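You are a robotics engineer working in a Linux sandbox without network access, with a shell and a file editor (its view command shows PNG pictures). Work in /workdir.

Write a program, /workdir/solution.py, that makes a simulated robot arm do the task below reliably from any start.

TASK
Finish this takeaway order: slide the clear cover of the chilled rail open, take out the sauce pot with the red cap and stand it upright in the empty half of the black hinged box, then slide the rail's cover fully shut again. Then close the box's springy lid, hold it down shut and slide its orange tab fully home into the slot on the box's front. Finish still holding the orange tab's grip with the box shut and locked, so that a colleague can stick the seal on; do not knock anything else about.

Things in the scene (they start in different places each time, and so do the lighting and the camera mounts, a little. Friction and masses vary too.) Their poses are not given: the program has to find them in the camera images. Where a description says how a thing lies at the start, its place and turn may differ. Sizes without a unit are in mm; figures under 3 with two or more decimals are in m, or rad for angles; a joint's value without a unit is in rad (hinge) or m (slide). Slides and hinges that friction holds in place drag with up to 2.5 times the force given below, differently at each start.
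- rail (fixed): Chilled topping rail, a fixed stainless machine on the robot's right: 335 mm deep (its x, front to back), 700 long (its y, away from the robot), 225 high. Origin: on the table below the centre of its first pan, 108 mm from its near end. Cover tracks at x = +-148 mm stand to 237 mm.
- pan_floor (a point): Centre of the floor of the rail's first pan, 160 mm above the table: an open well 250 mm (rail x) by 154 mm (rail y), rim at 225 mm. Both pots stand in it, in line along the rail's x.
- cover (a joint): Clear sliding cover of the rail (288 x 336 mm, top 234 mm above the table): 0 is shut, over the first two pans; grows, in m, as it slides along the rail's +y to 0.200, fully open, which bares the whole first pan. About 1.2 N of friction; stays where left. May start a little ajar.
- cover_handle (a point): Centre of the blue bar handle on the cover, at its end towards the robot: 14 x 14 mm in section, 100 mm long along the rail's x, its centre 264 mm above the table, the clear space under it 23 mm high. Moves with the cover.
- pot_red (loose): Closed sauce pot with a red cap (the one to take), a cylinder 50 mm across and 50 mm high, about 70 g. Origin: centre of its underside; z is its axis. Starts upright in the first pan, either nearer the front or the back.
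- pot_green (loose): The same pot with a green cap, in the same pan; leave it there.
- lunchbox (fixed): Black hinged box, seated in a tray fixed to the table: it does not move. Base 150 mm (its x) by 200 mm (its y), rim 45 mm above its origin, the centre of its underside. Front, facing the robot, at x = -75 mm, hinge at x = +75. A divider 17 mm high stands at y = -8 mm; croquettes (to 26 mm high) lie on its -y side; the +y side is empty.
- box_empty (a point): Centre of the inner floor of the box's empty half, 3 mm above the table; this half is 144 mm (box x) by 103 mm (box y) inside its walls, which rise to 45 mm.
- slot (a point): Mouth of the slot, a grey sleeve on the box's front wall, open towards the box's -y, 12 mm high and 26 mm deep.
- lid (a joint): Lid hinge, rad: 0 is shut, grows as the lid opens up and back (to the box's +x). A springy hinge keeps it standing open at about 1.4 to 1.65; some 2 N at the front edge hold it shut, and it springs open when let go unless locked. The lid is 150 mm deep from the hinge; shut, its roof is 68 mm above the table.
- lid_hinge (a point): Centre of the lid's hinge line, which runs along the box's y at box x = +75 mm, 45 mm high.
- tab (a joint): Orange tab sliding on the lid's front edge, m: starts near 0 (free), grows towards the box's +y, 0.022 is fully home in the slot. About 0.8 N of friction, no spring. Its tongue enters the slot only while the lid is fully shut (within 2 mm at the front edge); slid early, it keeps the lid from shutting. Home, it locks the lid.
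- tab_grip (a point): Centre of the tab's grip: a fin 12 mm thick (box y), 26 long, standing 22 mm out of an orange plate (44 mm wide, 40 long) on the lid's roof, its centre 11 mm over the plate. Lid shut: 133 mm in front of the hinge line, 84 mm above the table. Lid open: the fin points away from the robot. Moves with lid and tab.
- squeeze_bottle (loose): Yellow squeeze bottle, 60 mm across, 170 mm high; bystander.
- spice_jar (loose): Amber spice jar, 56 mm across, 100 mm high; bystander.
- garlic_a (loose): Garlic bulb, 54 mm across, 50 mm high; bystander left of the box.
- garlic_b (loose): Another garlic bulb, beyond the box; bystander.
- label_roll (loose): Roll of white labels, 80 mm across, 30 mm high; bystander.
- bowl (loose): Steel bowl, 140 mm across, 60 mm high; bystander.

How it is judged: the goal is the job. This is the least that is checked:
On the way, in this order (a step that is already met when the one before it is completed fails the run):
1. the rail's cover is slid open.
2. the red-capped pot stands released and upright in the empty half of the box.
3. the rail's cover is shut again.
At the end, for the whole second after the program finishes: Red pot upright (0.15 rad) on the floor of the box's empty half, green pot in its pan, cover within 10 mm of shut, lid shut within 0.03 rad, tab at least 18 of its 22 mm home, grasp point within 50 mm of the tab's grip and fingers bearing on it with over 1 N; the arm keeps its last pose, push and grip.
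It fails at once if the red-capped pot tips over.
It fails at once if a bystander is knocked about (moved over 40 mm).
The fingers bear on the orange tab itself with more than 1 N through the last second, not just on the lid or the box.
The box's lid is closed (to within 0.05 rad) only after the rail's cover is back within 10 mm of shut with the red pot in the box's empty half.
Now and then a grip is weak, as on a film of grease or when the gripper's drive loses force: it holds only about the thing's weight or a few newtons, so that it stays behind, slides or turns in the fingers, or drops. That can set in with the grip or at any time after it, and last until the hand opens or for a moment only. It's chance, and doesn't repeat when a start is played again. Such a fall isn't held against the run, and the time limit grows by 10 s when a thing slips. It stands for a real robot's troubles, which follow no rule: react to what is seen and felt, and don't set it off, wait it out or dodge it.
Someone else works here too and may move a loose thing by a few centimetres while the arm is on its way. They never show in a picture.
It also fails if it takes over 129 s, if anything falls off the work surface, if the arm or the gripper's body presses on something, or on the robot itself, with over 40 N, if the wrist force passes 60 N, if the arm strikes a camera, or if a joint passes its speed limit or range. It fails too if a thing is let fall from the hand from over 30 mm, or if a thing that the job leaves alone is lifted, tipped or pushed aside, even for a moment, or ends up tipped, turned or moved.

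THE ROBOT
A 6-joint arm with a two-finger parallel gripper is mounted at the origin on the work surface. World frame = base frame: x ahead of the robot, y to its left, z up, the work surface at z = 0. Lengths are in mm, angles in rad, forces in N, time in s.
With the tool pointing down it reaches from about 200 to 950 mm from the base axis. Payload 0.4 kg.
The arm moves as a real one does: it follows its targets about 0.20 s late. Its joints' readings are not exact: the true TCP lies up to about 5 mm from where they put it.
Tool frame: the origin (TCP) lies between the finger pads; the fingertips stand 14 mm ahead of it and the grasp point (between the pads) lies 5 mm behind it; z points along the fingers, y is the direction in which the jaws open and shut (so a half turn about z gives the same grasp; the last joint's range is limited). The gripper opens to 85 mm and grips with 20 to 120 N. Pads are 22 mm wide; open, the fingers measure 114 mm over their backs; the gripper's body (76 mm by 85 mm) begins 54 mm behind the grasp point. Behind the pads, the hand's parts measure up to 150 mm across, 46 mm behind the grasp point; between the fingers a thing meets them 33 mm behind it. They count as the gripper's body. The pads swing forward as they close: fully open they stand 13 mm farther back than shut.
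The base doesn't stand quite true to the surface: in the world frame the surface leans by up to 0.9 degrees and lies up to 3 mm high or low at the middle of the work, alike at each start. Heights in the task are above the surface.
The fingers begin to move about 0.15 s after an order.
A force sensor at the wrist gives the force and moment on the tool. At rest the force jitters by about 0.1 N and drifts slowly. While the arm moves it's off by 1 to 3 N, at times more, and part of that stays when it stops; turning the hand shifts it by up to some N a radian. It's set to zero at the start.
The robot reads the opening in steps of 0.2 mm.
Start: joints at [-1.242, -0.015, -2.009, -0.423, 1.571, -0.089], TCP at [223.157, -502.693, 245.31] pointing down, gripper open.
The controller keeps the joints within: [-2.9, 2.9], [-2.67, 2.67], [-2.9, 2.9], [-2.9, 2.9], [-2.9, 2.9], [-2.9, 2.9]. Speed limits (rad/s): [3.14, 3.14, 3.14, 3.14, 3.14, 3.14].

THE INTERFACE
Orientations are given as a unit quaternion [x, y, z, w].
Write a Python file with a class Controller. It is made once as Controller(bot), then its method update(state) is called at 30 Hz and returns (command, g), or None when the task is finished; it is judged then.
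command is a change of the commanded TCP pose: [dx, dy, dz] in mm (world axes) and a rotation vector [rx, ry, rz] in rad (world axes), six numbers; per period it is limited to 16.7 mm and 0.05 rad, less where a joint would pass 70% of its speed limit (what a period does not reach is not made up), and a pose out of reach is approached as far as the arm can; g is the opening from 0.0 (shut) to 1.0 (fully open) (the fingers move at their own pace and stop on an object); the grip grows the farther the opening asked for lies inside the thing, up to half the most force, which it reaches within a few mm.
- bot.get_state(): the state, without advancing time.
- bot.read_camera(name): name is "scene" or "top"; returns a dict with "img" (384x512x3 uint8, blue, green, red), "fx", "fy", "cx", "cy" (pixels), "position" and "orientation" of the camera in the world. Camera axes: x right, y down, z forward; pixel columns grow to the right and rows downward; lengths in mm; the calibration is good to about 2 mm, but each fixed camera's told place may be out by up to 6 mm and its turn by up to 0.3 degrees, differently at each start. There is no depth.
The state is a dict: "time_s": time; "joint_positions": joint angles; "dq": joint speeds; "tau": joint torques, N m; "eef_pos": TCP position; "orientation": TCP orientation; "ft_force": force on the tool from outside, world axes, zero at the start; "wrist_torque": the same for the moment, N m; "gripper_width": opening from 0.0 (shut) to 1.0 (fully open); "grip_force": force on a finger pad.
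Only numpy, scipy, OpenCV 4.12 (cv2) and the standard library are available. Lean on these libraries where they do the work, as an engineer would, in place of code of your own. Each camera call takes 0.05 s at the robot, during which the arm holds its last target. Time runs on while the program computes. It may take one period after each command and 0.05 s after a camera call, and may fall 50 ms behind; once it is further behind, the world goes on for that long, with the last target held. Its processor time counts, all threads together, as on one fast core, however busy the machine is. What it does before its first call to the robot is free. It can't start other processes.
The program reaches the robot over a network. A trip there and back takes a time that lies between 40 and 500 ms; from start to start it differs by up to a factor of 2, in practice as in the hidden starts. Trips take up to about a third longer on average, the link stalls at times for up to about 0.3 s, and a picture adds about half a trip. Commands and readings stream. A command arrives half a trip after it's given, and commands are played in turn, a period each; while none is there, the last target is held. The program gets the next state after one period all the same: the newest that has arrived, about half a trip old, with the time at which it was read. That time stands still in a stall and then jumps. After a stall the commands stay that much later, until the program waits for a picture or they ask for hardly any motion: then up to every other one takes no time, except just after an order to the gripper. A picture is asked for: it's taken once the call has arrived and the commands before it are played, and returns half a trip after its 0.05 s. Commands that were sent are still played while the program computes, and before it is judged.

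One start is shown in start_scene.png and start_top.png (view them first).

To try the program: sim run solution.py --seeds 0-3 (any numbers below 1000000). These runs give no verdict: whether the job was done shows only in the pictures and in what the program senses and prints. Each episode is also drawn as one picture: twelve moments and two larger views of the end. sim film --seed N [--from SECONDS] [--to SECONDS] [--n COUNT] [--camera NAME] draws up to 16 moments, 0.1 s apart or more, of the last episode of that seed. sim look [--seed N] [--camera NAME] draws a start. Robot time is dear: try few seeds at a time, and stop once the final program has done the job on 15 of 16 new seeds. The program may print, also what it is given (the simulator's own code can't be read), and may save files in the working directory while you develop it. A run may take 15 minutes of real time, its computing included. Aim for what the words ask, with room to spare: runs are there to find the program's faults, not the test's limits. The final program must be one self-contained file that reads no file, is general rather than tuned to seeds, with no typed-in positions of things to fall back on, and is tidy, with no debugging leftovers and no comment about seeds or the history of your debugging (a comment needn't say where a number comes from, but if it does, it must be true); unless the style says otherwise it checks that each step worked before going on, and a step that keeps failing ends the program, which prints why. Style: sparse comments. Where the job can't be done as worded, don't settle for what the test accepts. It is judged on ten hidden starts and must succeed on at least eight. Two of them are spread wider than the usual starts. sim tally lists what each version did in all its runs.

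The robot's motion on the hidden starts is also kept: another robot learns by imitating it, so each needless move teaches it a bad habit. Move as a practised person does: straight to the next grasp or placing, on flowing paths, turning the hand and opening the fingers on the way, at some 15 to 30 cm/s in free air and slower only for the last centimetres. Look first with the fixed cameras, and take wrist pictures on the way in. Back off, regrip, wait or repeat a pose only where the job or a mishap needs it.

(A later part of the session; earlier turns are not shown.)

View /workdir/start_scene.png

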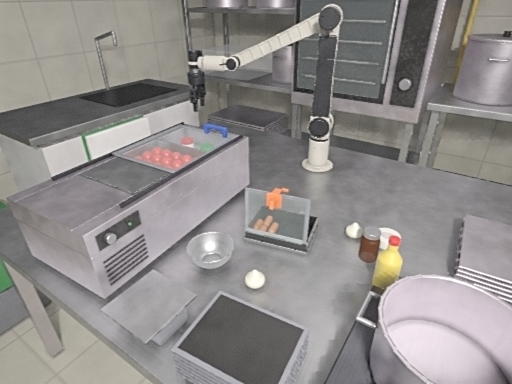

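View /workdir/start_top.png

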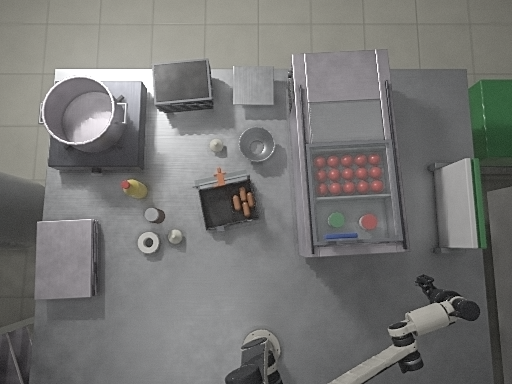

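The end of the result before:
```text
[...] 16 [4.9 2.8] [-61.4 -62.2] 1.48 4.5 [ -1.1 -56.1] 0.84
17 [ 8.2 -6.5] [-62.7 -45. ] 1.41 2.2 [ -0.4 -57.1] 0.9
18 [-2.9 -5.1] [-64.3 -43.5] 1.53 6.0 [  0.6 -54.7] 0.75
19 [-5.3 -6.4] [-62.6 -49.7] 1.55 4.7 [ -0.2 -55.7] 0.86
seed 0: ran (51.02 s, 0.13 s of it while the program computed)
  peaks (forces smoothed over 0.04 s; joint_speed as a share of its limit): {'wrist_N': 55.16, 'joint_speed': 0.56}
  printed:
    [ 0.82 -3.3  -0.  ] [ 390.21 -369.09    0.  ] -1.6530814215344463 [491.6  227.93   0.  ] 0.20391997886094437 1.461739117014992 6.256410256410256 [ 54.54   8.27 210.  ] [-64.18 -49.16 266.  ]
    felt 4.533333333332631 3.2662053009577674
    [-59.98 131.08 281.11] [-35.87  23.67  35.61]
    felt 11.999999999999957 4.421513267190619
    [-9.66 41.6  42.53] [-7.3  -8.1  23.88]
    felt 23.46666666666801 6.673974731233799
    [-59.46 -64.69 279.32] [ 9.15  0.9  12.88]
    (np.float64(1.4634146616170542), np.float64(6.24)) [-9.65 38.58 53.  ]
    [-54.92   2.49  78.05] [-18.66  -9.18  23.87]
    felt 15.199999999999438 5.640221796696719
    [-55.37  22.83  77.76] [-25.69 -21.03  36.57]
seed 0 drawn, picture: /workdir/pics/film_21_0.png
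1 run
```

View /workdir/pics/film_21_0.png

```bash
cd /workdir; python -c "import matplotlib" ; cat > show.py <<'E'
import pickle,sys,numpy as np
np.set_printoptions(precision=1,suppress=True,linewidth=200,floatmode='fixed')
L,P=pickle.load(open(f'logs/s{sys.argv[1]}.pkl','rb'))
a,b,k=float(sys.argv[2]),float(sys.argv[3]),int(sys.argv[4])
for i,(s,p,g,t) in enumerate(L):
    if a<=s['time_s']<=b and i%k==0: print(i,'%.2f'%s['time_s'],t,p,s['eef_pos']-p,s['ft_force'],'g%.0f w%.1f f%.1f'%(g,s['gripper_width']*85,s['grip_force']))
E
python show.py 0 0 60 6
cat > pics.py <<'E'
import pickle,sys,numpy as np,cv2
L,P=pickle.load(open(f'logs/s{sys.argv[1]}.pkl','rb'))
T=[cv2.resize(d['img'][90:330,130:450] if n=='top' else d['img'][50:290,80:400],None,fx=1.5,fy=1.5,interpolation=cv2.INTER_CUBIC) for n,i,d in P]
while len(T)%4:T.append(T[0]*0)
cv2.imwrite('a.png',np.vstack([np.hstack(T[i:i+4]) for i in range(0,len(T),4)]))
E
python pics.py 0
```

View /workdir/a.png

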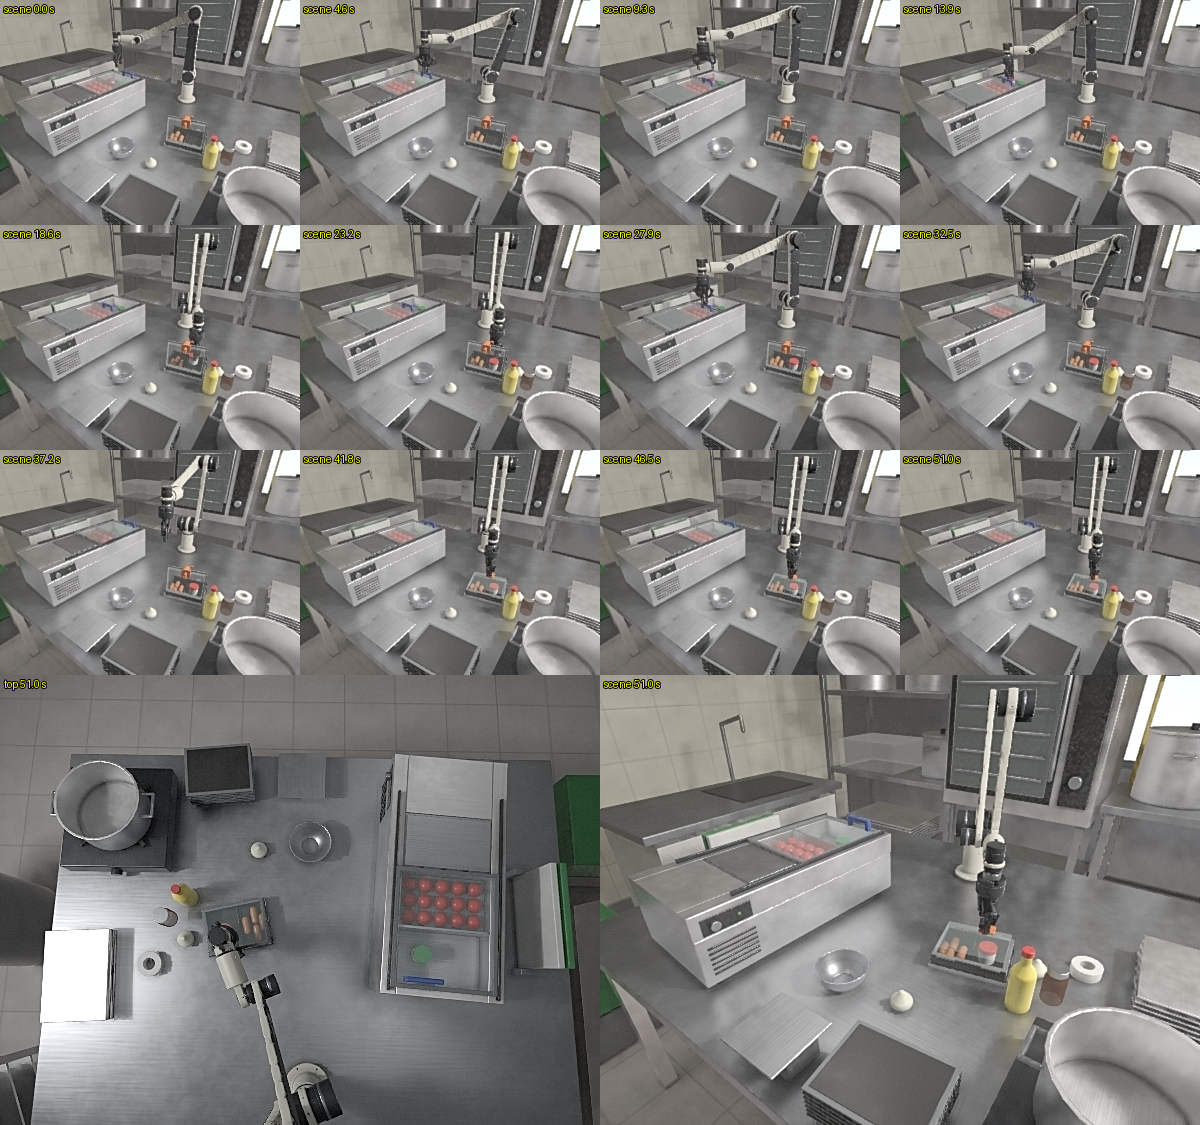

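```text
0 0.00 handle [ 224.0 -500.0  243.1] [-0.1 -0.2 -0.4] [0.0 0.0 0.0] g45 w84.9 f0.0
6 0.66 handle [ 228.4 -492.9  259.5] [ -4.5  -7.3 -16.7] [-0.1 -0.1 -0.0] g45 w84.9 f0.0
12 0.82 handle [ 241.3 -472.4  296.1] [-17.4 -27.8 -53.3] [-0.2 -0.1 -0.1] g45 w84.9 f0.0
18 1.06 handle [ 265.8 -433.3  311.4] [-41.9 -63.7 -61.0] [-0.6  0.8 -0.7] g45 w62.4 f0.0
24 1.23 handle [ 292.2 -391.2  312.9] [-63.0 -96.0 -39.5] [-1.9  0.0 -0.6] g45 w45.0 f0.0
30 1.44 handle [ 318.6 -349.2  314.4] [ -69.7 -110.0  -11.1] [-1.3 -2.3 -0.1] g45 w45.0 f0.0
36 1.65 handle [ 339.8 -315.8  307.8] [ -64.3 -103.2    6.6] [-1.7  0.6  1.7] g45 w45.0 f0.0
42 1.82 handle [ 346.8 -306.2  287.4] [-46.7 -76.1  29.2] [-0.7  0.7  0.2] g45 w45.0 f0.0
48 2.04 handle [ 348.1 -305.4  267.5] [-23.8 -37.4  49.1] [-1.1 -1.1  0.1] g45 w45.0 f0.0
54 2.26 handle [ 348.1 -305.4  266.0] [ -7.4 -11.2  36.8] [-1.9 -0.9  0.7] g13 w45.0 f0.0
60 2.45 handle [ 348.1 -305.4  266.0] [-2.5 -4.1 17.6] [-2.7 -0.8 -0.6] g13 w45.0 f0.0
66 2.62 handle [ 348.1 -305.4  266.0] [ 0.5 -3.6 10.7] [-5.0  4.6 13.8] g13 w44.6 f7.5
72 2.83 handle [ 348.1 -305.4  266.0] [ 4.4 -1.9 13.3] [-4.1 12.5 21.3] g13 w14.8 f10.6
78 3.03 handle [ 348.1 -305.4  266.0] [ 4.9 -1.7 13.3] [-4.3 12.7 21.1] g13 w13.2 f10.8
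84 4.18 slide [ 354.3 -305.9  266.0] [-1.3 -1.2 13.3] [-4.3 12.8 21.1] g13 w13.2 f10.8
90 4.38 slide [ 381.9 -308.2  266.0] [-28.8   1.1  13.3] [-4.2 12.7 21.2] g13 w13.2 f10.8
96 4.58 slide [ 411.7 -310.7  266.0] [-57.2   3.5  13.3] [-5.0 12.3 23.8] g13 w13.2 f12.1
102 4.78 slide [ 441.6 -313.1  266.0] [-71.3   4.8  13.5] [-5.8 11.8 23.4] g13 w13.2 f12.0
108 4.95 slide [ 471.4 -315.6  266.0] [-78.9   5.6  13.8] [-4.7 12.2 23.4] g13 w13.2 f11.9
114 5.17 slide [ 501.2 -318.0  266.0] [-75.8   5.6  14.1] [-5.6  9.2 22.1] g13 w13.2 f11.6
120 5.37 slide [ 521.0 -319.7  266.0] [-66.9   5.2  14.5] [-5.6 10.6 23.1] g13 w13.2 f11.5
126 5.58 feel [ 523.0 -319.8  266.0] [-35.9   2.9  14.9] [-5.9 10.8 24.7] g13 w13.2 f12.1
132 5.78 feel [ 524.6 -320.0  266.0] [-10.3   1.1  15.2] [-4.0  8.7 23.9] g13 w13.2 f11.8
138 5.98 feel [ 526.2 -320.1  266.0] [-1.3  0.5 15.3] [-11.2  11.8  23.5] g13 w13.2 f11.6
144 6.17 feel [ 526.2 -320.1  266.0] [-1.0  0.3 15.2] [-25.4  18.6  31.1] g13 w13.2 f15.9
150 6.38 feel [ 526.2 -320.1  266.0] [-0.8  0.2 15.1] [-33.7  23.1  34.8] g13 w13.2 f18.0
156 6.57 feel [ 526.2 -320.1  266.0] [-0.4  0.0 15.1] [-35.5  23.1  35.4] g13 w13.2 f18.2
162 6.78 feel [ 526.2 -320.1  266.0] [-0.4  0.0 15.1] [-36.0  23.7  35.8] g13 w13.2 f18.3
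168 6.97 release [ 526.2 -320.1  266.0] [-0.4  0.0 15.1] [-36.2  23.6  35.7] g45 w13.2 f18.3
174 7.18 release [ 526.2 -320.1  266.0] [-0.4  0.0 15.1] [-36.2  23.8  35.8] g45 w13.2 f18.3
180 8.32 topot [ 526.2 -320.1  269.5] [ -0.2 -12.0  10.1] [ -1.4 -10.5  13.8] g45 w44.9 f6.9
186 8.52 topot [ 523.3 -322.4  294.4] [  2.8  -9.7 -14.8] [ -1.6 -10.7  13.6] g45 w44.9 f6.9
192 8.69 topot [ 504.6 -337.1  310.3] [ 21.4   5.1 -30.7] [ -0.4 -11.6  10.8] g76 w44.9 f5.4
198 8.89 topot [ 481.0 -355.6  310.7] [ 41.5  30.1 -31.2] [-3.1 -2.3 -1.6] g76 w45.0 f0.0
204 9.10 topot [ 457.5 -374.2  310.5] [57.8 44.7 -9.7] [-2.8 -1.5  0.3] g76 w56.8 f0.0
210 9.31 topot [ 433.9 -392.7  310.3] [62.5 46.3  1.6] [-2.7 -3.2 -0.4] g76 w75.9 f0.0
216 9.45 topot [ 410.4 -411.2  309.0] [70.6 52.3  4.4] [-2.2 -2.3  1.2] g76 w75.9 f0.0
222 9.72 topot [ 394.8 -423.4  288.8] [55.3 40.1 24.6] [-3.5 -3.6 -1.1] g76 w75.9 f0.0
228 9.91 topot [ 394.0 -424.1  270.4] [34.3 23.5 42.8] [-2.3 -2.4 -1.2] g76 w75.9 f0.0
234 10.12 topot [ 394.0 -424.1  270.0] [11.3  5.8 34.8] [ 0.1 -4.1 -1.6] g76 w75.9 f0.0
240 10.32 topot [ 394.0 -424.1  270.0] [ 0.8 -1.8 15.8] [-1.3 -5.0 -0.5] g76 w75.9 f0.0
246 11.38 down [ 394.0 -424.1  261.6] [-0.2 -2.1 11.0] [-1.2 -4.4 -0.4] g76 w75.9 f0.0
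252 11.58 down [ 394.0 -424.1  246.0] [-0.2 -2.2 26.6] [-1.0 -4.2 -0.4] g76 w75.9 f0.0
258 11.79 down [ 394.0 -424.1  230.4] [-0.1 -2.3 39.7] [-1.0 -4.4  0.1] g76 w75.9 f0.0
264 11.97 down [ 394.0 -424.1  214.8] [-0.2 -2.2 44.7] [-0.7 -4.4 -0.5] g76 w75.9 f0.0
270 12.18 down [ 394.0 -424.1  199.3] [-0.2 -2.2 44.6] [-0.6 -4.3 -0.6] g76 w75.9 f0.0
276 12.40 grip [ 394.0 -424.1  196.0] [-0.2 -2.2 30.6] [-1.8 -3.7 -0.9] g44 w75.9 f0.0
282 12.58 grip [ 394.0 -424.1  196.0] [-0.2 -2.3 17.3] [-0.7 -3.6 -0.2] g44 w75.9 f0.0
288 12.79 grip [ 394.0 -424.1  196.0] [-0.4 -2.1  5.5] [-1.0 -3.6 -0.4] g44 w75.9 f0.0
294 12.99 grip [ 394.0 -424.1  196.0] [-0.1 -2.5  3.6] [-6.6  2.9 19.6] g44 w48.6 f30.0
300 13.19 grip [ 394.0 -424.1  196.0] [ 0.3 -2.9  4.0] [-0.6 -3.9  3.2] g44 w47.7 f63.2
306 13.39 grip [ 394.0 -424.1  196.0] [ 0.3 -2.9  4.0] [-1.1 -3.4  5.2] g44 w47.7 f63.2
312 13.60 carry [ 394.0 -424.1  199.5] [ 0.3 -2.9  0.5] [-1.5 -3.4  5.6] g44 w47.7 f63.3
318 13.80 carry [ 394.0 -424.1  227.0] [  0.3  -2.9 -27.1] [-1.6 -3.4  5.5] g44 w47.7 f63.3
324 13.98 carry [ 394.0 -424.1  266.8] [  0.2  -2.8 -66.8] [ 0.2 -5.5  5.7] g44 w47.7 f63.3
330 14.17 carry [ 394.6 -418.1  305.0] [  -3.0   -5.5 -102.8] [-1.3 -3.2 -1.7] g44 w47.7 f62.8
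336 14.40 carry [ 398.2 -383.2  320.0] [ -5.5 -41.7 -80.6] [-0.1 -5.6 -1.3] g44 w47.7 f62.8
342 14.60 carry [ 403.3 -333.8  320.0] [-10.7 -90.7 -42.2] [-0.9 -3.9 -0.5] g44 w47.7 f62.8
348 14.80 carry [ 408.4 -284.4  320.0] [ -15.7 -124.6  -12.2] [-1.4 -4.7 -0.5] g44 w47.7 f62.8
354 14.97 carry [ 413.5 -235.0  320.0] [ -15.5 -140.0    0.1] [-1.7 -3.6 -0.7] g44 w47.7 f62.8
360 15.18 carry [ 418.6 -185.5  320.0] [ -14.4 -139.1    2.0] [-0.7 -2.9 -0.8] g44 w47.7 f62.8
366 15.39 carry [ 423.9 -136.4  316.1] [ -13.4 -136.2    6.2] [ 0.1 -5.7  0.0] g44 w47.7 f62.8
372 15.58 carry [429.4 -88.7 303.2] [ -13.5 -136.3   19.2] [-0.9 -5.9 -0.7] g44 w47.7 f62.8
378 15.78 carry [434.9 -41.7 288.2] [ -14.4 -137.8   33.7] [-0.0 -3.6 -0.5] g44 w47.7 f62.8
384 15.99 carry [440.4   5.3 273.1] [ -14.5 -132.1   40.9] [-1.4 -4.3  0.1] g44 w47.7 f62.8
390 16.18 carry [445.9  52.3 258.0] [ -14.7 -133.5   43.4] [-0.7 -4.9  0.1] g44 w47.7 f62.8
396 16.39 carry [451.4  99.3 242.9] [ -14.6 -131.5   44.4] [-2.1 -6.0 -0.2] g44 w47.7 f62.8
402 16.60 carry [456.9 146.4 227.9] [ -14.3 -129.7   44.0] [-1.2 -4.9 -0.8] g44 w47.7 f62.8
408 16.80 carry [462.4 193.4 212.8] [ -14.4 -130.5   44.5] [ 0.2 -3.6 -0.4] g44 w47.7 f62.8
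414 16.97 carry [467.9 239.6 197.2] [ -16.0 -139.3   46.4] [-0.9 -5.1 -0.3] g44 w47.7 f62.8
420 17.20 carry [470.5 261.7 176.2] [ -12.9 -109.0   48.0] [ 0.5 -6.1 -1.3] g44 w47.7 f62.8
426 17.38 carry [471.1 267.5 153.3] [ -8.3 -71.9  57.4] [-0.4 -4.9 -2.0] g44 w47.7 f62.8
432 17.58 carry [471.1 267.6 129.5] [ -5.0 -29.3  63.9] [-0.2 -2.5 -1.4] g44 w47.7 f62.8
438 17.78 carry [471.1 267.6 105.6] [-2.0 -9.8 67.8] [-0.7 -4.0 -0.7] g44 w47.7 f62.8
444 18.00 carry [471.1 267.6  81.8] [ 0.7 -2.8 69.1] [-1.1 -3.1 -1.1] g44 w47.7 f62.8
450 18.18 carry [471.1 267.6  57.9] [ 1.2 -2.4 72.1] [-0.7 -4.7 -1.6] g44 w47.7 f62.8
456 18.40 feel [471.1 267.6  46.7] [ 2.1 -3.7 56.5] [-0.2 -3.6 -0.4] g44 w47.7 f62.8
462 18.59 feel [471.1 267.6  45.1] [ 2.5 -4.1 35.2] [-1.4 -3.4 -0.0] g44 w47.7 f62.8
468 18.75 feel [471.1 267.6  43.5] [ 2.2 -4.3 19.2] [-0.0 -4.6 -0.4] g44 w47.7 f62.8
474 18.98 feel [471.1 267.6  41.9] [ 0.8 -3.0  9.0] [-0.1 -4.4 -1.1] g44 w47.7 f62.8
480 19.19 feel [471.1 267.6  40.3] [ 0.1 -2.3  7.5] [-0.7 -3.9 -0.6] g44 w47.7 f62.8
486 19.40 feel [471.1 267.6  38.7] [-0.1 -2.1  7.1] [-0.5 -4.5 -1.3] g44 w47.7 f62.8
492 19.60 feel [471.1 267.6  37.1] [-0.2 -2.1  7.0] [ 0.2 -3.8 -0.8] g44 w47.7 f62.8
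498 19.79 feel [471.1 267.6  35.5] [-0.2 -2.0  7.1] [-1.6 -4.2  1.9] g44 w47.7 f63.1
504 20.00 feel [471.1 267.6  35.0] [ 0.8 -1.6  7.6] [-3.3 -5.6 10.4] g44 w47.7 f63.9
510 20.20 feel [471.1 267.6  35.0] [ 1.7 -1.3  7.5] [-5.4 -6.9 17.8] g44 w47.7 f64.6
516 20.38 feel [471.1 267.6  35.0] [ 2.4 -1.0  7.6] [-6.7 -7.7 22.1] g44 w47.7 f65.1
522 20.60 feel [471.1 267.6  35.0] [ 2.6 -0.9  7.5] [-7.2 -8.1 23.5] g44 w47.7 f65.2
528 21.75 release [471.1 267.6  35.0] [ 2.6 -0.9  7.5] [-7.6 -7.8 23.6] g62 w47.7 f65.2
534 21.94 release [471.1 267.6  35.0] [ 2.6 -0.9  7.5] [-7.6 -8.0 23.7] g62 w47.7 f65.2
540 22.15 release [471.1 267.6  35.0] [ 0.4 -1.7  4.0] [-0.6 -4.1 -1.1] g62 w59.5 f0.0
546 22.34 back [471.1 267.6  41.2] [-0.1 -2.0 -3.7] [-0.0 -3.9 -0.2] g62 w62.0 f0.0
552 22.54 back [471.1 267.6  73.8] [ -0.3  -2.1 -36.5] [-0.1 -4.1 -0.1] g62 w62.0 f0.0
558 22.75 back [471.1 267.6 123.5] [ -0.9  -2.4 -86.7] [-0.1 -3.8 -0.3] g62 w62.0 f0.0
564 22.96 back [471.2 267.5 173.4] [  -2.7   -3.0 -123.5] [-1.6 -3.7 -1.6] g62 w62.0 f0.0
570 23.16 back [472.7 247.5 210.9] [  -3.5   17.3 -124.0] [-1.4 -3.1 -0.3] g45 w62.0 f0.0
576 23.36 back [476.3 200.8 225.7] [ -6.4  64.4 -91.3] [ 0.0 -3.4 -0.3] g45 w62.0 f0.0
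582 23.56 back [480.0 152.5 237.7] [-11.1 111.1 -56.3] [-0.8  1.4  0.1] g45 w62.0 f0.0
588 23.76 back [483.7 104.2 249.7] [-12.1 130.7 -37.6] [-0.9 -2.6  0.6] g45 w45.0 f0.0
594 23.96 back [487.4  55.9 261.8] [-10.4 135.1 -31.3] [ 1.7 -4.5 -0.2] g45 w45.0 f0.0
600 24.06 back [491.2   7.5 273.8] [-12.0 159.3 -36.9] [-1.6 -3.1 -1.6] g45 w45.0 f0.0
606 24.34 back [494.9 -40.8 285.9] [-10.3 137.1 -32.8] [-1.5 -5.0  2.1] g45 w45.0 f0.0
612 24.55 back [498.6 -89.1 297.9] [-13.4 155.7 -39.1] [-1.1 -4.0  0.2] g45 w45.0 f0.0
618 24.75 back [ 502.5 -137.5  309.4] [-13.9 171.1 -41.2] [-3.0 -4.3 -0.9] g45 w45.0 f0.0
624 24.96 back [ 508.9 -186.6  315.0] [-16.0 172.5 -34.5] [-2.0 -2.2 -0.6] g45 w45.0 f0.0
630 25.15 back [ 517.2 -235.8  315.5] [-20.7 175.4 -22.0] [-3.4 -4.6  0.4] g45 w45.0 f0.0
636 25.35 back [ 525.6 -284.8  315.7] [-25.0 176.1 -10.1] [-5.2 -3.3  0.7] g45 w45.0 f0.0
642 25.53 back [ 530.0 -313.7  302.3] [-24.6 160.4  11.6] [-1.9 -3.9 -1.1] g45 w45.0 f0.0
648 25.75 back [ 530.2 -320.3  279.7] [-16.8 114.1  38.1] [-4.0 -1.4  2.2] g45 w45.0 f0.0
654 25.96 back [ 529.7 -320.4  266.0] [-7.6 63.2 52.5] [-2.5 -2.1  1.2] g45 w45.0 f0.0
660 26.12 back [ 529.7 -320.4  266.0] [-3.7 26.5 47.7] [-1.3 -2.8  1.1] g13 w45.0 f0.0
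666 26.36 back [ 529.7 -320.4  266.0] [ 0.9  2.6 29.9] [-2.5 -3.3  0.6] g13 w45.0 f0.0
672 26.54 back [ 529.7 -320.4  266.0] [ 1.7 -1.2 13.4] [-1.8 -1.6  3.4] g13 w45.0 f0.0
678 26.74 back [ 529.7 -320.4  266.0] [ 6.1  3.0 14.8] [-23.6  24.4  34.3] g13 w28.3 f18.5
684 28.03 slide [ 515.9 -319.3  266.0] [19.7  1.4 15.6] [-15.1  14.0  25.1] g13 w13.2 f12.8
690 28.23 slide [ 486.3 -316.8  266.0] [49.3 -1.1 15.6] [-15.1  13.8  24.7] g13 w13.2 f12.8
696 28.42 slide [ 456.6 -314.4  266.0] [78.2 -3.2 15.7] [ 1.0  6.5 19.2] g13 w13.0 f9.5
702 28.42 slide [ 426.9 -311.9  266.0] [107.9  -5.7  15.7] [ 1.0  6.5 19.2] g13 w13.0 f9.5
708 28.83 slide [ 397.2 -309.5  266.0] [99.5 -5.3 15.2] [-0.1  6.5 19.7] g13 w13.0 f10.1
714 29.04 slide [ 367.6 -307.0  266.0] [115.3  -6.8  15.1] [ 1.8  7.7 19.6] g13 w13.0 f9.8
720 29.23 slide [ 344.4 -305.1  266.0] [114.3  -7.0  14.8] [ 0.7  6.4 19.8] g13 w13.0 f9.9
726 29.45 feel [ 341.3 -304.8  266.0] [84.7 -4.8 14.4] [ 1.1  9.4 20.7] g13 w13.0 f10.1
732 29.62 feel [ 339.7 -304.7  266.0] [61.5 -3.2 14.1] [ 0.2 12.1 19.0] g13 w13.0 f10.2
738 29.85 feel [ 338.1 -304.6  266.0] [30.2 -0.9 13.7] [ 1.2 11.7 18.4] g13 w13.0 f9.7
744 30.05 feel [ 336.5 -304.5  266.0] [18.2 -0.0 13.6] [ 1.0 10.8 18.9] g13 w13.0 f9.6
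750 30.15 feel [ 334.9 -304.3  266.0] [17.3  0.0 13.5] [ 0.4 10.8 19.7] g13 w13.0 f9.7
756 30.45 feel [ 333.3 -304.2  266.0] [15.5  0.2 13.5] [ 1.0 10.8 19.1] g13 w13.0 f9.7
762 30.62 feel [ 331.7 -304.1  266.0] [15.6  0.1 13.5] [ 0.7 10.5 19.1] g13 w13.0 f9.7
768 30.84 feel [ 330.1 -303.9  266.0] [15.5  0.1 13.5] [ 1.0 11.1 19.5] g13 w13.0 f9.7
774 31.02 feel [ 328.5 -303.8  266.0] [15.6  0.1 13.4] [ 1.0 11.0 19.2] g13 w13.0 f9.7
780 31.23 feel [ 326.9 -303.7  266.0] [15.6  0.1 13.5] [ 1.3 11.2 19.5] g13 w13.0 f9.7
786 31.45 feel [ 325.3 -303.5  266.0] [15.4  0.1 13.4] [ 0.8 11.1 19.6] g13 w13.0 f9.7
792 31.62 feel [ 323.7 -303.4  266.0] [15.6  0.1 13.4] [ 0.6 11.4 19.8] g13 w13.0 f9.7
798 31.82 feel [ 322.1 -303.3  266.0] [15.6  0.0 13.4] [ 1.2 11.5 19.7] g13 w13.0 f9.8
804 32.03 feel [ 320.5 -303.1  266.0] [15.5  0.0 13.4] [ 1.0 11.7 19.8] g13 w13.0 f9.8
810 32.21 feel [ 318.9 -303.0  266.0] [16.8 -0.1 13.3] [ 6.5  9.1 19.1] g13 w13.0 f9.4
816 32.43 feel [ 318.9 -303.0  266.0] [16.7  0.0 13.4] [10.4  8.2 15.1] g13 w13.0 f7.4
822 32.62 feel [ 318.9 -303.0  266.0] [15.0 -0.6 13.4] [11.6  4.1 13.7] g13 w13.0 f6.5
828 32.85 feel [ 318.9 -303.0  266.0] [12.7 -1.3 13.3] [ 9.1  1.0 12.8] g13 w13.0 f6.3
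834 33.02 feel [ 318.9 -303.0  266.0] [11.8 -1.5 13.3] [ 9.3  1.2 12.8] g13 w13.0 f6.2
840 33.25 release [ 318.9 -303.0  266.0] [11.6 -1.5 13.3] [10.8  1.3 12.7] g32 w13.0 f6.0
846 33.42 release [ 318.9 -303.0  266.0] [11.6 -1.5 13.3] [10.9  1.1 12.7] g32 w13.0 f6.0
852 34.54 tolid [ 318.9 -303.0  269.5] [ 7.1 -5.0  8.8] [ 5.0 -6.7  9.7] g32 w32.0 f4.4
858 34.76 tolid [ 321.0 -298.9  296.0] [  5.1  -9.1 -17.7] [ 5.1 -6.9  9.5] g32 w32.0 f4.4
864 34.95 tolid [ 335.5 -269.8  310.3] [-10.0 -37.7 -32.1] [ 4.3 -7.4  8.8] g32 w32.0 f4.1
870 35.12 tolid [ 357.8 -225.2  309.3] [-37.6 -77.2 -29.6] [-2.1 -2.2 -1.6] g32 w32.0 f0.0
876 35.35 tolid [ 380.0 -180.7  308.3] [ -53.6 -108.3   -5.5] [-2.6 -2.7  2.2] g32 w32.0 f0.0
882 35.53 tolid [ 402.3 -136.1  307.3] [ -58.4 -121.4    3.8] [-2.6 -2.8  1.0] g32 w32.0 f0.0
888 35.74 tolid [424.6 -91.5 306.3] [ -58.2 -123.4    6.7] [-3.0 -1.5 -1.2] g32 w32.0 f0.0
894 35.95 tolid [446.8 -47.0 305.4] [ -59.6 -124.9    7.1] [-2.2 -0.8  0.9] g32 w32.0 f0.0
900 36.11 tolid [469.1  -2.4 304.4] [ -65.7 -133.3    4.9] [-3.6 -3.0  0.1] g32 w32.0 f0.0
906 36.35 tolid [491.4  42.2 303.4] [ -61.5 -123.9    4.2] [-4.4 -5.7  0.0] g32 w32.0 f0.0
912 36.51 tolid [513.6  86.7 302.4] [ -66.3 -133.3    4.5] [ 0.1 -4.1 -0.5] g32 w32.0 f0.0
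918 36.74 tolid [535.9 131.3 301.4] [ -62.7 -126.0    4.6] [-2.3 -2.9 -0.3] g32 w32.0 f0.0
924 36.96 tolid [558.2 175.9 300.5] [ -61.0 -122.5    4.6] [-0.8 -3.8  0.2] g32 w32.0 f0.0
930 37.16 tolid [580.4 220.4 299.5] [ -60.9 -123.2    4.8] [-1.3 -4.1  0.2] g32 w32.0 f0.0
936 37.36 tolid [595.5 250.5 287.9] [ -53.6 -109.4   15.5] [ 0.6 -3.9  1.6] g32 w32.0 f0.0
942 37.55 tolid [599.4 258.3 266.0] [-36.1 -74.6  36.6] [-0.7 -6.2 -2.0] g32 w32.0 f0.0
948 37.75 tolid [599.5 258.7 242.1] [-16.3 -32.6  56.7] [ 0.0 -4.3  0.3] g32 w32.0 f0.0
954 37.92 tolid [599.5 258.7 218.2] [ -7.1 -11.2  68.5] [-0.3 -4.2  1.0] g32 w32.0 f0.0
960 38.14 tolid [599.5 258.7 194.8] [ 0.1 -2.8 70.5] [-0.9 -3.2  0.6] g32 w32.0 f0.0
966 39.27 arc [597.2 258.2 188.6] [11.2 -0.9 17.3] [ 2.4 -4.8 19.1] g32 w32.0 f9.6
972 39.49 arc [576.7 253.7 188.2] [31.8  3.6 17.8] [ 2.5 -5.0 19.2] g32 w32.0 f9.6
978 39.70 arc [553.7 248.4 186.6] [54.7  8.8 19.2] [ 3.9 -4.7 21.7] g32 w32.0 f10.9
984 39.91 arc [531.3 243.3 181.2] [66.9 11.5 25.8] [ 3.1 -5.4 23.6] g32 w32.0 f11.4
990 40.08 arc [510.1 238.4 171.8] [70.6 12.7 35.3] [-1.1 -6.3 24.6] g32 w32.0 f12.5
996 40.32 arc [490.9 234.0 158.9] [64.1 11.9 44.8] [-4.7 -6.0 27.7] g32 w32.0 f13.3
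1002 40.52 arc [473.8 229.9 142.9] [57.4 11.0 52.5] [-8.2 -8.3 30.8] g32 w32.0 f12.1
1008 40.72 arc [457.9 226.2 125.9] [44.6  8.0 41.5] [ 0.4 -5.4  1.9] g32 w32.0 f0.6
1014 40.91 arc [444.4 223.0 106.7] [40.7  7.1 46.7] [ 1.4 -3.8 -0.1] g32 w32.0 f0.5
1020 41.10 arc [437.4 221.2  93.9] [31.4  4.7 44.7] [ 0.8 -4.1  1.3] g32 w32.0 f0.6
1026 41.32 feel [437.4 221.2  92.3] [15.3  1.4 28.8] [ 2.2 -3.2  0.7] g32 w32.0 f0.6
1032 41.49 feel [437.4 221.2  90.7] [ 5.3 -0.8 15.4] [ 1.2 -3.2 -0.1] g32 w32.0 f0.8
1038 41.70 feel [437.4 221.2  89.1] [ 1.0 -1.8  8.7] [ 1.3 -3.8  1.1] g32 w32.0 f0.7
1044 41.91 feel [437.4 221.2  87.5] [-0.0 -1.5  7.3] [ 1.2 -3.9  1.4] g32 w32.0 f0.7
1050 42.11 feel [437.4 221.2  85.9] [-0.4 -1.4  6.9] [ 0.7 -3.3  1.6] g32 w32.0 f0.7
1056 42.31 feel [437.4 221.2  84.3] [-0.5 -1.4  6.8] [ 1.0 -3.5  1.4] g32 w32.0 f0.7
1062 42.49 feel [437.4 221.2  82.7] [-0.8 -1.4  6.7] [-0.2 -4.0  1.7] g32 w32.0 f0.8
1068 42.72 feel [437.4 221.2  81.1] [-1.2 -1.5  6.2] [-1.4 -4.5  2.0] g32 w32.0 f0.9
1074 42.90 feel [437.4 221.2  79.5] [-1.1 -1.5  6.4] [-2.1 -4.2  1.9] g32 w32.0 f1.0
1080 43.11 feel [437.4 221.2  77.9] [-0.6 -1.6  6.7] [-2.5 -3.6  2.2] g32 w32.0 f1.0
1086 43.28 feel [437.4 221.2  76.3] [-0.3 -1.8  7.1] [-2.3 -3.9  2.3] g32 w32.0 f1.0
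1092 43.50 feel [437.4 221.2  74.7] [-0.2 -2.0  7.0] [-2.1 -3.4  2.1] g32 w32.0 f1.0
1098 43.72 feel [437.4 221.2  73.6] [-0.2 -2.1  6.3] [-4.9 -4.5  4.9] g32 w32.0 f2.5
1104 43.88 feel [437.4 221.2  73.6] [-0.2 -2.0  5.6] [-9.7 -6.4 12.1] g32 w32.0 f6.1
1110 44.12 feel [437.4 221.2  73.6] [-0.1 -2.0  4.7] [-16.6  -8.7  21.6] g32 w32.0 f11.0
1116 44.31 feel [437.4 221.2  73.6] [-0.1 -2.0  4.4] [-18.2  -9.1  23.6] g32 w32.0 f12.1
1122 45.45 tab [437.2 222.3  73.6] [ 0.1 -3.0  4.4] [-18.6  -9.4  23.8] g10 w32.0 f12.3
1128 45.56 tab [436.2 227.0  73.6] [ 1.1 -7.8  4.4] [-18.7  -9.5  23.9] g10 w32.0 f12.3
1134 45.85 tab [435.3 231.7  73.6] [  1.8 -12.5   4.3] [-25.8 -13.0  28.9] g10 w30.7 f14.1
1140 46.04 tab [434.8 234.0  73.6] [  2.0 -13.7   4.4] [-18.2 -10.1  29.5] g10 w24.1 f61.0
1146 46.26 tab [434.5 235.6  73.6] [  1.4 -11.1   4.5] [-18.5 -10.4  29.4] g10 w24.1 f61.0
1152 46.45 tab [434.1 237.2  73.6] [ 0.8 -8.5  4.5] [-18.9  -9.5  28.6] g10 w24.1 f61.2
1158 46.66 tab [433.8 238.7  73.6] [ 0.5 -7.6  4.5] [-19.1  -9.8  29.5] g10 w24.1 f61.2
1164 46.83 tab [433.5 240.3  73.6] [ 0.5 -7.7  4.5] [-19.3 -10.3  29.3] g10 w24.1 f61.2
1170 47.05 tab [433.2 241.9  73.6] [ 0.5 -7.4  4.4] [-19.6 -10.2  29.2] g10 w24.1 f61.3
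1176 47.25 tab [432.8 243.4  73.6] [ 0.4 -7.4  4.4] [-19.5  -9.8  29.2] g10 w24.1 f61.3
1182 47.45 tab [432.5 245.0  73.6] [ 0.4 -7.4  4.4] [-19.7 -10.2  29.5] g10 w24.1 f61.3
1188 47.65 tab [432.2 246.6  73.6] [ 0.7 -8.6  4.3] [-21.7 -12.5  31.2] g10 w24.1 f60.4
1194 47.81 tab [431.9 247.9  73.6] [ 0.9 -9.6  4.2] [-22.0 -15.3  32.7] g10 w24.1 f59.9
1200 48.04 tab [431.9 247.9  73.6] [ 0.9 -9.2  4.2] [-24.0 -17.8  35.0] g10 w24.1 f59.3
1206 48.25 tab [431.9 247.9  73.6] [ 0.9 -9.0  4.1] [-25.8 -19.5  36.1] g10 w24.1 f59.3
1212 48.46 tab [431.9 247.9  73.6] [ 0.8 -8.8  4.1] [-25.8 -21.1  36.3] g10 w24.1 f59.1
1218 48.65 tab [431.9 247.9  73.6] [ 0.8 -8.8  4.1] [-25.7 -21.0  36.6] g10 w24.1 f59.1
Traceback (most recent call last):
  File "<string>", line 1, in <module>
    import matplotlib
ModuleNotFoundError: No module named 'matplotlib'
```

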